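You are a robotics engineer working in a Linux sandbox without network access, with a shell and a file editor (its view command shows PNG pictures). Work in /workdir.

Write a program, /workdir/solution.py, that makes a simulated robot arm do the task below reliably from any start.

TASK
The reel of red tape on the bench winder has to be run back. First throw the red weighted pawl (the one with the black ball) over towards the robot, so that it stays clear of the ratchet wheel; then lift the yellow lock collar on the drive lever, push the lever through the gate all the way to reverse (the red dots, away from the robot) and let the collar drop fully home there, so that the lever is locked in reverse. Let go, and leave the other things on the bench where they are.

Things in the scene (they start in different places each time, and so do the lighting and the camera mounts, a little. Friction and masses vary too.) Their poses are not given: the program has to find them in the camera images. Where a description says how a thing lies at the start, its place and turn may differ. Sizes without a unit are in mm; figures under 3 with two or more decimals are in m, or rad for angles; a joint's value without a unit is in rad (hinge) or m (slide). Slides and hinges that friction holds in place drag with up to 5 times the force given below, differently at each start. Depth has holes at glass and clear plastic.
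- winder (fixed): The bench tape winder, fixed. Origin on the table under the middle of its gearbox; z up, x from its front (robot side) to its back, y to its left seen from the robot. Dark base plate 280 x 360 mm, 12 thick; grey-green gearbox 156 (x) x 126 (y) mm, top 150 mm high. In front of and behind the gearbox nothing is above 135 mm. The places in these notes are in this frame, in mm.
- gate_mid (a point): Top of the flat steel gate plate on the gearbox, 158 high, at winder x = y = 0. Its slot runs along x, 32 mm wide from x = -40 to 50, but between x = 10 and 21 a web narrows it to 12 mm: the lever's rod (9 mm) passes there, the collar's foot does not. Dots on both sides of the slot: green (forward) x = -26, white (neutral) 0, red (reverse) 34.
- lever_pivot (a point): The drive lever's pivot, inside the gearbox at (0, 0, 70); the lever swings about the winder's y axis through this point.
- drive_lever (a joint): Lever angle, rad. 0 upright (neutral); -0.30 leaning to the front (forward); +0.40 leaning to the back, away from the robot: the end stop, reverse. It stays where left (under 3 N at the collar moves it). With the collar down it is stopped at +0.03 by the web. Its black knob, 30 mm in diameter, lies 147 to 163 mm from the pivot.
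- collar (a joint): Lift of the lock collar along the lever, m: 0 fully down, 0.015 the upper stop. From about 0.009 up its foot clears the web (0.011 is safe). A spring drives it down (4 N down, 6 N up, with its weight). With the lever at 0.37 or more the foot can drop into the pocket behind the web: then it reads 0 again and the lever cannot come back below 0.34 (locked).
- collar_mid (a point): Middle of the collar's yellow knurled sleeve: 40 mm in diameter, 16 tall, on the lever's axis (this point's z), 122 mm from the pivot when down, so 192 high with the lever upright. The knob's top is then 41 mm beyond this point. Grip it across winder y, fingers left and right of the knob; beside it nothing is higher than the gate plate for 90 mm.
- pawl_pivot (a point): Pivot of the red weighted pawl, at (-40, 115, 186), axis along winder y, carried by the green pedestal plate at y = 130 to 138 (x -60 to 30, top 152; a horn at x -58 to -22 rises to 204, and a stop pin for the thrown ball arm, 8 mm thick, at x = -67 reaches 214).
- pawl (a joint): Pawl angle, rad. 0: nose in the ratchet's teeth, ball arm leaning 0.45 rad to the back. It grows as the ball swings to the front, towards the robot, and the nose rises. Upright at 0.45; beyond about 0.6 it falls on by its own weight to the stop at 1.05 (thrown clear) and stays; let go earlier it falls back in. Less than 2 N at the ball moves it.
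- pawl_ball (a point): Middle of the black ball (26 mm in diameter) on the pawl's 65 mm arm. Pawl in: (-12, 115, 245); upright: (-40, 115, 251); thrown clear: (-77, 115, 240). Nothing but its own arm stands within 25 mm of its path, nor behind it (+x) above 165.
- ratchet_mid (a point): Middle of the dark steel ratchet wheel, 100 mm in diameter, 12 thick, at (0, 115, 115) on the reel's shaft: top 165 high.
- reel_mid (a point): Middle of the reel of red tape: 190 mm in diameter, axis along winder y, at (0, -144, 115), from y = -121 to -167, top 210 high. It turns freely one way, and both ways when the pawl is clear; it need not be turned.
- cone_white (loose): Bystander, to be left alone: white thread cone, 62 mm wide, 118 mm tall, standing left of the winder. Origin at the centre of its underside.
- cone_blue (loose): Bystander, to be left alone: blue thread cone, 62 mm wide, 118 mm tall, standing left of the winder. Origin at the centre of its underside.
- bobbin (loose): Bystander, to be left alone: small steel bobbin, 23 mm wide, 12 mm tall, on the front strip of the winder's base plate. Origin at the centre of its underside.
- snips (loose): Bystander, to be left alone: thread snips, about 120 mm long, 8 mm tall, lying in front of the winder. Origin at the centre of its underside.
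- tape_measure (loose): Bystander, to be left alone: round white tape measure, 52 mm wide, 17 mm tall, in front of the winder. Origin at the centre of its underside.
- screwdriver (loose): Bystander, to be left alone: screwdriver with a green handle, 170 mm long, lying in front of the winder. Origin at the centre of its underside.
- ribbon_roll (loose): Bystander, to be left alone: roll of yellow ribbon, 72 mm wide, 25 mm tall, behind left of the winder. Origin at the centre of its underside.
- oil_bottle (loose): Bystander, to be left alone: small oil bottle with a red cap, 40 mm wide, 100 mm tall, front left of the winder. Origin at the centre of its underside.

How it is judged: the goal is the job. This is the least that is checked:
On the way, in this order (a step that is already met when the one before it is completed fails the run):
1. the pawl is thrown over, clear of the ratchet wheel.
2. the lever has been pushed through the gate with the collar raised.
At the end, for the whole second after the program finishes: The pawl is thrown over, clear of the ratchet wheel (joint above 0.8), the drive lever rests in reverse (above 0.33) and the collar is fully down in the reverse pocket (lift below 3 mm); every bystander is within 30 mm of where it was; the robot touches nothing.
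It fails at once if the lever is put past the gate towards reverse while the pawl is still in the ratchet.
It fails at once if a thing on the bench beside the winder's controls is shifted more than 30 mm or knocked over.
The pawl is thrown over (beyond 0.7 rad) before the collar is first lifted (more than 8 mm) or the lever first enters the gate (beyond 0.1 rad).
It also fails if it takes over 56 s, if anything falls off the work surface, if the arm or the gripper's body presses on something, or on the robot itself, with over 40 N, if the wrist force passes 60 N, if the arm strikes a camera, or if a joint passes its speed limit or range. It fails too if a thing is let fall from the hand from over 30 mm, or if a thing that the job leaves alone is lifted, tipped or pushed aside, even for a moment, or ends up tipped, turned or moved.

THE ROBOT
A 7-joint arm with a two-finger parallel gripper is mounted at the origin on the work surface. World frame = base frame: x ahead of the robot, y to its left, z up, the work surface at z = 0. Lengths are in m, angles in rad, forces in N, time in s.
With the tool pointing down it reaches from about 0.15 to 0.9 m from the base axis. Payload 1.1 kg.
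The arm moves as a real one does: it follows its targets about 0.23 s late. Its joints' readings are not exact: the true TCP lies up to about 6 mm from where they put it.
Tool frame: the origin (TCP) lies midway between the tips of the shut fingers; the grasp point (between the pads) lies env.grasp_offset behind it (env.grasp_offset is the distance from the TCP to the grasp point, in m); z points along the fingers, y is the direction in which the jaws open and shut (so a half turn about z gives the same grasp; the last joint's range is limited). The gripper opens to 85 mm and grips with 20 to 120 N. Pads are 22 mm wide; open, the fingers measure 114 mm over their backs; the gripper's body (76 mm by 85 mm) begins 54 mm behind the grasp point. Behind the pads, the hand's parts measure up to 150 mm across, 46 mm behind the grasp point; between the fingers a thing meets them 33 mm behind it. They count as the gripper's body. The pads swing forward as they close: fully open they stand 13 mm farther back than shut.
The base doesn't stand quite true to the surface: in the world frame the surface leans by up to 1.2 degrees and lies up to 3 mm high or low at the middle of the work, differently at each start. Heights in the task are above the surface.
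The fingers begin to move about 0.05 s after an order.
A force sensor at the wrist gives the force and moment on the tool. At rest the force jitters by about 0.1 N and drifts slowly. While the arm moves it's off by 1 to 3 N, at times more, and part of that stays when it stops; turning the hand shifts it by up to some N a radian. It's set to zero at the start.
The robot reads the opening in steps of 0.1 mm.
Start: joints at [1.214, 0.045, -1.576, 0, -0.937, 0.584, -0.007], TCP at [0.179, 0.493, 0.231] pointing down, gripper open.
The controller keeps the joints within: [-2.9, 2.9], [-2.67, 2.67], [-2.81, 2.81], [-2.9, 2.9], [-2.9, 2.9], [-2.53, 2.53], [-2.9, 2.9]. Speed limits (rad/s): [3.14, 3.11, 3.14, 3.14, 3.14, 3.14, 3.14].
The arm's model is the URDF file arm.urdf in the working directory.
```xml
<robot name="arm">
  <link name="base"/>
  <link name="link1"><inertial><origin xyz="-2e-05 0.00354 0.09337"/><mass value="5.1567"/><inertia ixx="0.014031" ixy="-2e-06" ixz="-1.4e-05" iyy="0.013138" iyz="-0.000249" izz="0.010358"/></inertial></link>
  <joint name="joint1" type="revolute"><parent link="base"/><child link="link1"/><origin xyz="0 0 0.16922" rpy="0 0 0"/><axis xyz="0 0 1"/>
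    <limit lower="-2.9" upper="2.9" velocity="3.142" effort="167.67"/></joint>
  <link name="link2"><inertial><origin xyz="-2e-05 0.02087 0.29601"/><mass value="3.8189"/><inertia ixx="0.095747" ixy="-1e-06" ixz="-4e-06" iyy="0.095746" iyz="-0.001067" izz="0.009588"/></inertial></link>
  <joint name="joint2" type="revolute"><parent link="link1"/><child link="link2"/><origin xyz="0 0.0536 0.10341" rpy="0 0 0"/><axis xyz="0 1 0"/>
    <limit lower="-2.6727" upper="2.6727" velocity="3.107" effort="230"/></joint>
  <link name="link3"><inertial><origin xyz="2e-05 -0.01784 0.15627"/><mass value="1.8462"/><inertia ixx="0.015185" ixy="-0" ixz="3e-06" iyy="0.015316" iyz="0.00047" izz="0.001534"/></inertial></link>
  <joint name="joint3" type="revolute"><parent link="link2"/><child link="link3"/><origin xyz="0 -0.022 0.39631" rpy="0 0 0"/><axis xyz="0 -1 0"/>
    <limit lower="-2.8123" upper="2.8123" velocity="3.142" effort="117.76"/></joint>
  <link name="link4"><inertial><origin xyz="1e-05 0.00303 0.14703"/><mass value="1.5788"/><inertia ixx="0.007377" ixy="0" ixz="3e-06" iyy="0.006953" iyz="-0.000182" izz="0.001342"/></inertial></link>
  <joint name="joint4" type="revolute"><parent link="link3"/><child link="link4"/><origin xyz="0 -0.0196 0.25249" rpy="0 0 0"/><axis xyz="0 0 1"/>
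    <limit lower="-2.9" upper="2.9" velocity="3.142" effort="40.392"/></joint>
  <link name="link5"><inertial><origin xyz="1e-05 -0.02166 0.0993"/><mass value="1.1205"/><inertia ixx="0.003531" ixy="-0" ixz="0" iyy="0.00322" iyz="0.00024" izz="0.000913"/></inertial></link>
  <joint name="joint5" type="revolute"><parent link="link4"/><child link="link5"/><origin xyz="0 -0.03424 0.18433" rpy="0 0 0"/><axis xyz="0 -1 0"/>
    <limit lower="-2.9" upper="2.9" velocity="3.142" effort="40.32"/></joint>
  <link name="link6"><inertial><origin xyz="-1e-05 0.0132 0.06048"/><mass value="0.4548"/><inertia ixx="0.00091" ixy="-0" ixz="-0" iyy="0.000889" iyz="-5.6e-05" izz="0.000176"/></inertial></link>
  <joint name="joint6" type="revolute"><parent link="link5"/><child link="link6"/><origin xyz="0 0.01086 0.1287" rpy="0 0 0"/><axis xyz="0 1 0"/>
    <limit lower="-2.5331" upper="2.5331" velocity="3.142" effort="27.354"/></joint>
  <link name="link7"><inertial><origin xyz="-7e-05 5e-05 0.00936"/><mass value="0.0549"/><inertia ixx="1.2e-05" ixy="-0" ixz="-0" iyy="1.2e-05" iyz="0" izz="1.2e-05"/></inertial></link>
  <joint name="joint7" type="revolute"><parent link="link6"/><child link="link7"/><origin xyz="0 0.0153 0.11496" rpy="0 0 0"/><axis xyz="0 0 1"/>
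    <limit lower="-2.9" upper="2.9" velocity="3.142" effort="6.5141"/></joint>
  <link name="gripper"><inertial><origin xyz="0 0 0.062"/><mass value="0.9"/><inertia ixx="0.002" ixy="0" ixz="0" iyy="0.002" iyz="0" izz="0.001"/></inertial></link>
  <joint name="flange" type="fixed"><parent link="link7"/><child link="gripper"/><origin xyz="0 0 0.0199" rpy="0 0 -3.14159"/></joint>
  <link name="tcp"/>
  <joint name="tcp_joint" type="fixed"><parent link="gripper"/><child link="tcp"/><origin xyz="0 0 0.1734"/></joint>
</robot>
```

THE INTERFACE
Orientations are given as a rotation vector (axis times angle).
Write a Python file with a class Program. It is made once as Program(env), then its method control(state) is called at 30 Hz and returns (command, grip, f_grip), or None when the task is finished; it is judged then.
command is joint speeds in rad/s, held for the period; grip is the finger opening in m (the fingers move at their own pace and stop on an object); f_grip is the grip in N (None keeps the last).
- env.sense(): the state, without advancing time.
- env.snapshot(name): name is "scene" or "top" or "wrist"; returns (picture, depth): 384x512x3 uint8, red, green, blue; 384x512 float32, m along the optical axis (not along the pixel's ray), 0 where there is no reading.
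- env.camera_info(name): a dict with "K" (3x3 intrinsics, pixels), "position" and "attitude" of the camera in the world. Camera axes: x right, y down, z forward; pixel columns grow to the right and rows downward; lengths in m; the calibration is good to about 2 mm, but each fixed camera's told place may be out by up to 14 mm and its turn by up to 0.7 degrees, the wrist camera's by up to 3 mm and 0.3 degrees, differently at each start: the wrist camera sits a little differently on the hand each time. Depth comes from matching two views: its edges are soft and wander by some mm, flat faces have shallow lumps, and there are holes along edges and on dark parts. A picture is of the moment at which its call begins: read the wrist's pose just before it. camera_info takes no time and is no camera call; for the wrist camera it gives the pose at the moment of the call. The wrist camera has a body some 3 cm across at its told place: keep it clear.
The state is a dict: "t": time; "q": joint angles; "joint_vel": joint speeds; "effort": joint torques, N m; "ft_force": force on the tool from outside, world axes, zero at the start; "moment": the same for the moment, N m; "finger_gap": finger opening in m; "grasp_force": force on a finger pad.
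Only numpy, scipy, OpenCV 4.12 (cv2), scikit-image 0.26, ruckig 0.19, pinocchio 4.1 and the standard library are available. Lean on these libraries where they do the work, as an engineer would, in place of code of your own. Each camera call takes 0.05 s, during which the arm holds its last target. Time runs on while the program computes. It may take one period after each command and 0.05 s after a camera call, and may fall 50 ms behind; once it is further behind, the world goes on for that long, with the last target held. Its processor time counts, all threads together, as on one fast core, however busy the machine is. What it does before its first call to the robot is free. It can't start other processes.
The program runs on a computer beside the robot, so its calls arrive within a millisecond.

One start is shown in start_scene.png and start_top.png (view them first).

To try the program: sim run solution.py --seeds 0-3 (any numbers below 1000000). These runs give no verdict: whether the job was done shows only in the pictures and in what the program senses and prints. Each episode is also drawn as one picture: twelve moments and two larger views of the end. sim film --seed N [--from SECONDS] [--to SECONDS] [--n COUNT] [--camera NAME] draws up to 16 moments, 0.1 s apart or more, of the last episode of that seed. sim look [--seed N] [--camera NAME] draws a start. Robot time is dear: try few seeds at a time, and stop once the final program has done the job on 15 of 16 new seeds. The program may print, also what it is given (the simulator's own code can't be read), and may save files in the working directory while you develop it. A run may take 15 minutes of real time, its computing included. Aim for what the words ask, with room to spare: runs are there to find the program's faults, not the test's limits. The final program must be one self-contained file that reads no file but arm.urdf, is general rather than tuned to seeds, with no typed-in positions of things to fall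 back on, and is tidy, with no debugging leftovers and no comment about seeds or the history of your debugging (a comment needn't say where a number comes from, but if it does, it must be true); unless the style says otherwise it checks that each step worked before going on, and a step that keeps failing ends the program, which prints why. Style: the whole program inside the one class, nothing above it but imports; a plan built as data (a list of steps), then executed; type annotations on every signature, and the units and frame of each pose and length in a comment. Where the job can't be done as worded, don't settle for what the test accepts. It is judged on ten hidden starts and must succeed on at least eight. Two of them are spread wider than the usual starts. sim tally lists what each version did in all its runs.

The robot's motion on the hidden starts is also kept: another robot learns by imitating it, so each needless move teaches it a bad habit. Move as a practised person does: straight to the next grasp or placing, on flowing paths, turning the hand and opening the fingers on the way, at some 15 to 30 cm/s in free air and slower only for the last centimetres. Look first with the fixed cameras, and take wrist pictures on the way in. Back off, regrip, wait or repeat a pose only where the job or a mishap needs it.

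View /workdir/start_scene.png

View /workdir/start_top.png

```bash
cd /workdir; ls -la; sim --help; sim run --help; sim look --help; cat arm.urdf | head -5; python -V; nproc
```

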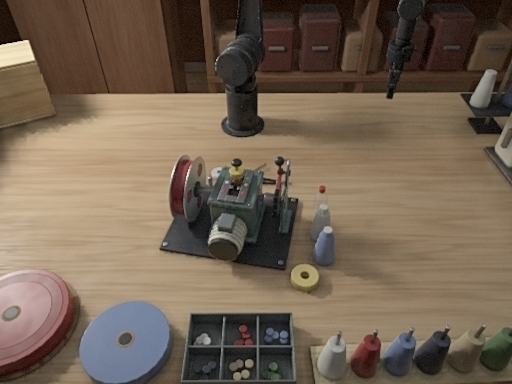

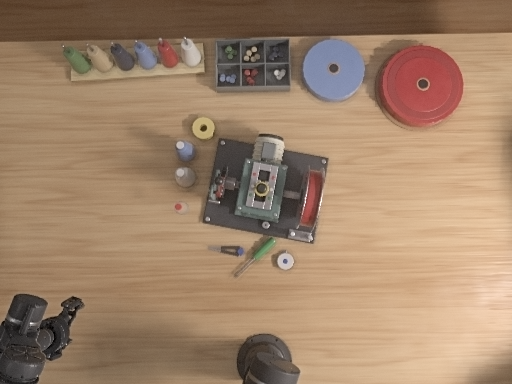

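```text
total 520
drwxr-xr-x  3 agent agent   4096 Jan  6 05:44 .
drwxr-xr-x 23 root  root    4096 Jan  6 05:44 ..
-rw-r--r--  1 agent agent   3468 Jan  1  1970 arm.urdf
drwxr-xr-x  2 agent agent   4096 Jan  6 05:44 pics
-rw-r--r--  1 agent agent 268969 Jan  1  1970 start_scene.png
-rw-r--r--  1 agent agent 243990 Jan  1  1970 start_top.png
usage: sim [-h] {run,look,film,tally} ...

positional arguments:
  {run,look,film,tally}

options:
  -h, --help            show this help message and exit
usage: sim run [-h] [--seeds SEEDS] [--film] program

positional arguments:
  program

options:
  -h, --help     show this help message and exit
  --seeds SEEDS
  --film
usage: sim look [-h] [--seed SEED] [--camera CAMERA]

options:
  -h, --help       show this help message and exit
  --seed SEED
  --camera CAMERA
<robot name="arm">
  <link name="base"/>
  <link name="link1"><inertial><origin xyz="-2e-05 0.00354 0.09337"/><mass value="5.1567"/><inertia ixx="0.014031" ixy="-2e-06" ixz="-1.4e-05" iyy="0.013138" iyz="-0.000249" izz="0.010358"/></inertial></link>
  <joint name="joint1" type="revolute"><parent link="base"/><child link="link1"/><origin xyz="0 0 0.16922" rpy="0 0 0"/><axis xyz="0 0 1"/>
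    <limit lower="-2.9" upper="2.9" velocity="3.142" effort="167.67"/></joint>
Python 3.13.15
4
```

```bash
cd /workdir; mkdir -p dev; cat > dev/probe.py <<'E'
import numpy as np, pickle, time
class Program:
    def __init__(self, env):
        self.env=env
    def control(self, state):
        e=self.env; d={}
        for n in ("scene","top","wrist"):
            ci=e.camera_info(n); p,z=e.snapshot(n); d[n]=(p,z,ci); print(n,ci)
        d['state']=state; print(state, e.grasp_offset, [a for a in dir(e) if a[0]!='_'])
        pickle.dump(d,open('/workdir/dev/probe_%d.pkl'%(time.time()*1000%1e8),'wb'))
        return None
E
sim run dev/probe.py --seeds 0-3; ls dev pics; sim look --seed 1 --camera wrist
```

```text
seed 0: ran (1.45 s)
  peaks (forces smoothed over 0.04 s; joint_speed as a share of its limit): {'wrist_N': 0.02, 'joint_speed': 0.0}
  printed:
    scene {'K': array([[411.45959085,   0.        , 257.79364579],
           [  0.        , 411.45959085, 189.91987121],
           [  0.        ,   0.        ,   1.        ]]), 'position': array([1.37972522, 0.0408319 , 0.94311084]), 'attitude': array([-1.71190571, -1.73926904,  0.74243317])}
    top {'K': array([[429.76522694,   0.        , 250.41296488],
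           [  0.        , 429.76522694, 189.2942319 ],
           [  0.        ,   0.        ,   1.        ]]), 'position': array([0.40111339, 0.02527282, 1.3769808 ]), 'attitude': array([-2.14014649,  2.16951508, -0.1201462 ])}
    wrist {'K': array([[325.21467527,   0.        , 251.68299207],
           [  0.        , 325.21467527, 194.67913684],
           [  0.        ,   0.        ,   1.        ]]), 'position': array([0.19970523, 0.5693602 , 0.37350843]), 'attitude': array([ 2.79342093, -0.4906776 , -0.07704281])}
    {'t': 0.0, 'q': array([ 1.21449892e+00,  4.52010525e-02, -1.57653378e+00,  7.97073616e-05,
           -9.36933304e-01,  5.84387590e-01, -7.49415540e-03]), 'joint_vel': array([-1.17463778e-03, -4.80877108e-04, -8.20708831e-04,  2.30660668e-04,
            4.92840634e-05,  1.14780549e-03,  2.03824818e-04]), 'effort': array([ -0.11077032, -29.59339058,  21.35293209,  -0.70590335,
             1.48154141,   0.03133646,   0.03390554]), 'ft_force': array([0., 0., 0.]), 'moment': array([-0.00374321, -0.00242125, -0.00563038]), 'grasp_force': 0.0, 'finger_gap': 0.08541} 0.0187 ['Unreachable', 'camera_info', 'grasp_offset', 'sense', 'snapshot']
seed 1: ran (1.45 s)
  peaks (forces smoothed over 0.04 s; joint_speed as a share of its limit): {'wrist_N': 0.02, 'joint_speed': 0.0}
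  printed:
    scene {'K': array([[411.45959085,   0.        , 257.79364579],
           [  0.        , 411.45959085, 189.91987121],
           [  0.        ,   0.        ,   1.        ]]), 'position': array([1.40033283, 0.03322666, 0.88042498]), 'attitude': array([-1.72055535, -1.68730609,  0.76538675])}
    top {'K': array([[429.76522694,   0.        , 250.41296488],
           [  0.        , 429.76522694, 189.2942319 ],
           [  0.        ,   0.        ,   1.        ]]), 'position': array([0.39626896, 0.0557185 , 1.3915333 ]), 'attitude': array([-2.13788526,  2.18176712, -0.11602015])}
    wrist {'K': array([[325.21467527,   0.        , 251.68299207],
           [  0.        , 325.21467527, 194.67913684],
           [  0.        ,   0.        ,   1.        ]]), 'position': array([0.19969999, 0.56935791, 0.37351297]), 'attitude': array([ 2.79342146, -0.49066682, -0.07704936])}
    {'t': 0.0, 'q': array([ 1.21450984e+00,  4.51941651e-02, -1.57653899e+00,  8.11006168e-05,
           -9.36938496e-01,  5.84402747e-01, -7.50157574e-03]), 'joint_vel': array([-9.83941149e-04,  5.88189715e-05,  1.13867739e-03,  1.15186789e-03,
            1.63023239e-03,  1.61815778e-03,  5.88486940e-04]), 'effort': array([-4.04350429e-01, -2.89274958e+01,  2.14529986e+01, -7.09613262e-01,
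            1.58827521e+00,  9.63951322e-03,  3.33124164e-02]), 'ft_force': array([0., 0., 0.]), 'moment': array([ 0.00555612, -0.01271214,  0.00376102]), 'grasp_force': 0.0, 'finger_gap': 0.08541} 0.0187 ['Unreachable', 'camera_info', 'grasp_offset', 'sense', 'snapshot']
seed 2: ran (1.45 s)
  peaks (forces smoothed over 0.04 s; joint_speed as a share of its limit): {'wrist_N': 0.05, 'joint_speed': 0.0}
  printed:
    scene {'K': array([[411.45959085,   0.        , 257.79364579],
           [  0.        , 411.45959085, 189.91987121],
           [  0.        ,   0.        ,   1.        ]]), 'position': array([1.39289045, 0.05116919, 0.92113544]), 'attitude': array([-1.72020355, -1.743955  ,  0.76343968])}
    top {'K': array([[429.76522694,   0.        , 250.41296488],
           [  0.        , 429.76522694, 189.2942319 ],
           [  0.        ,   0.        ,   1.        ]]), 'position': array([0.38674393, 0.04785693, 1.40239573]), 'attitude': array([-2.17120453,  2.14148964, -0.15257809])}
    wrist {'K': array([[325.21467527,   0.        , 251.68299207],
           [  0.        , 325.21467527, 194.67913684],
           [  0.        ,   0.        ,   1.        ]]), 'position': array([0.19970833, 0.56936729, 0.37351684]), 'attitude': array([ 2.79343972, -0.49068404, -0.07703691])}
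    {'t': 0.0, 'q': array([ 1.21450560e+00,  4.52069189e-02, -1.57651560e+00,  7.81563864e-05,
           -9.36935591e-01,  5.84399130e-01, -7.49919795e-03]), 'joint_vel': array([ 5.90685557e-04,  4.32801539e-04,  6.35151738e-04, -9.23508313e-04,
            3.83868316e-04, -8.10452005e-05, -1.35421522e-05]), 'effort': array([-3.80299559e-02, -2.97342229e+01,  2.67305427e+01, -6.94702119e-01,
            1.47313244e+00,  4.00250651e-02, -5.87344278e-03]), 'ft_force': array([0., 0., 0.]), 'moment': array([ 0.00139929,  0.00730018, -0.00397595]), 'grasp_force': 0.0, 'finger_gap': 0.08541} 0.0187 ['Unreachable', 'camera_info', 'grasp_offset', 'sense', 'snapshot']
seed 3: ran (1.45 s)
  peaks (forces smoothed over 0.04 s; joint_speed as a share of its limit): {'wrist_N': 0.02, 'joint_speed': 0.0}
  printed:
    scene {'K': array([[411.45959085,   0.        , 257.79364579],
           [  0.        , 411.45959085, 189.91987121],
           [  0.        ,   0.        ,   1.        ]]), 'position': array([1.37954398, 0.04496084, 0.93500453]), 'attitude': array([-1.74147045, -1.75088829,  0.75199925])}
    top {'K': array([[429.76522694,   0.        , 250.41296488],
           [  0.        , 429.76522694, 189.2942319 ],
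           [  0.        ,   0.        ,   1.        ]]), 'position': array([0.37598535, 0.04296296, 1.39731664]), 'attitude': array([-2.18155392,  2.13136301, -0.11686036])}
    wrist {'K': array([[325.21467527,   0.        , 251.68299207],
           [  0.        , 325.21467527, 194.67913684],
           [  0.        ,   0.        ,   1.        ]]), 'position': array([0.19971385, 0.56935769, 0.3735083 ]), 'attitude': array([ 2.79341705, -0.49069464, -0.07703127])}
    {'t': 0.0, 'q': array([ 1.21449236e+00,  4.52050830e-02, -1.57653944e+00,  6.91947970e-05,
           -9.36926715e-01,  5.84394901e-01, -7.49811838e-03]), 'joint_vel': array([ 1.17872970e-04,  7.32732771e-04, -6.42255313e-04, -1.16929132e-03,
            8.85056500e-04,  1.68697058e-04, -8.19356619e-05]), 'effort': array([  0.40727591, -29.64597095,  21.32064909,  -0.64992606,
             1.48145797,   0.05766859,   0.04105882]), 'ft_force': array([0., 0., 0.]), 'moment': array([-0.00369784, -0.00514066, -0.00786097]), 'grasp_force': 0.0, 'finger_gap': 0.08541} 0.0187 ['Unreachable', 'camera_info', 'grasp_offset', 'sense', 'snapshot']
4 run
dev:
probe.py
probe_14324956.pkl
probe_14324970.pkl
probe_14325002.pkl
probe_14325098.pkl

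pics:
picture: /workdir/pics/look_1.png
```

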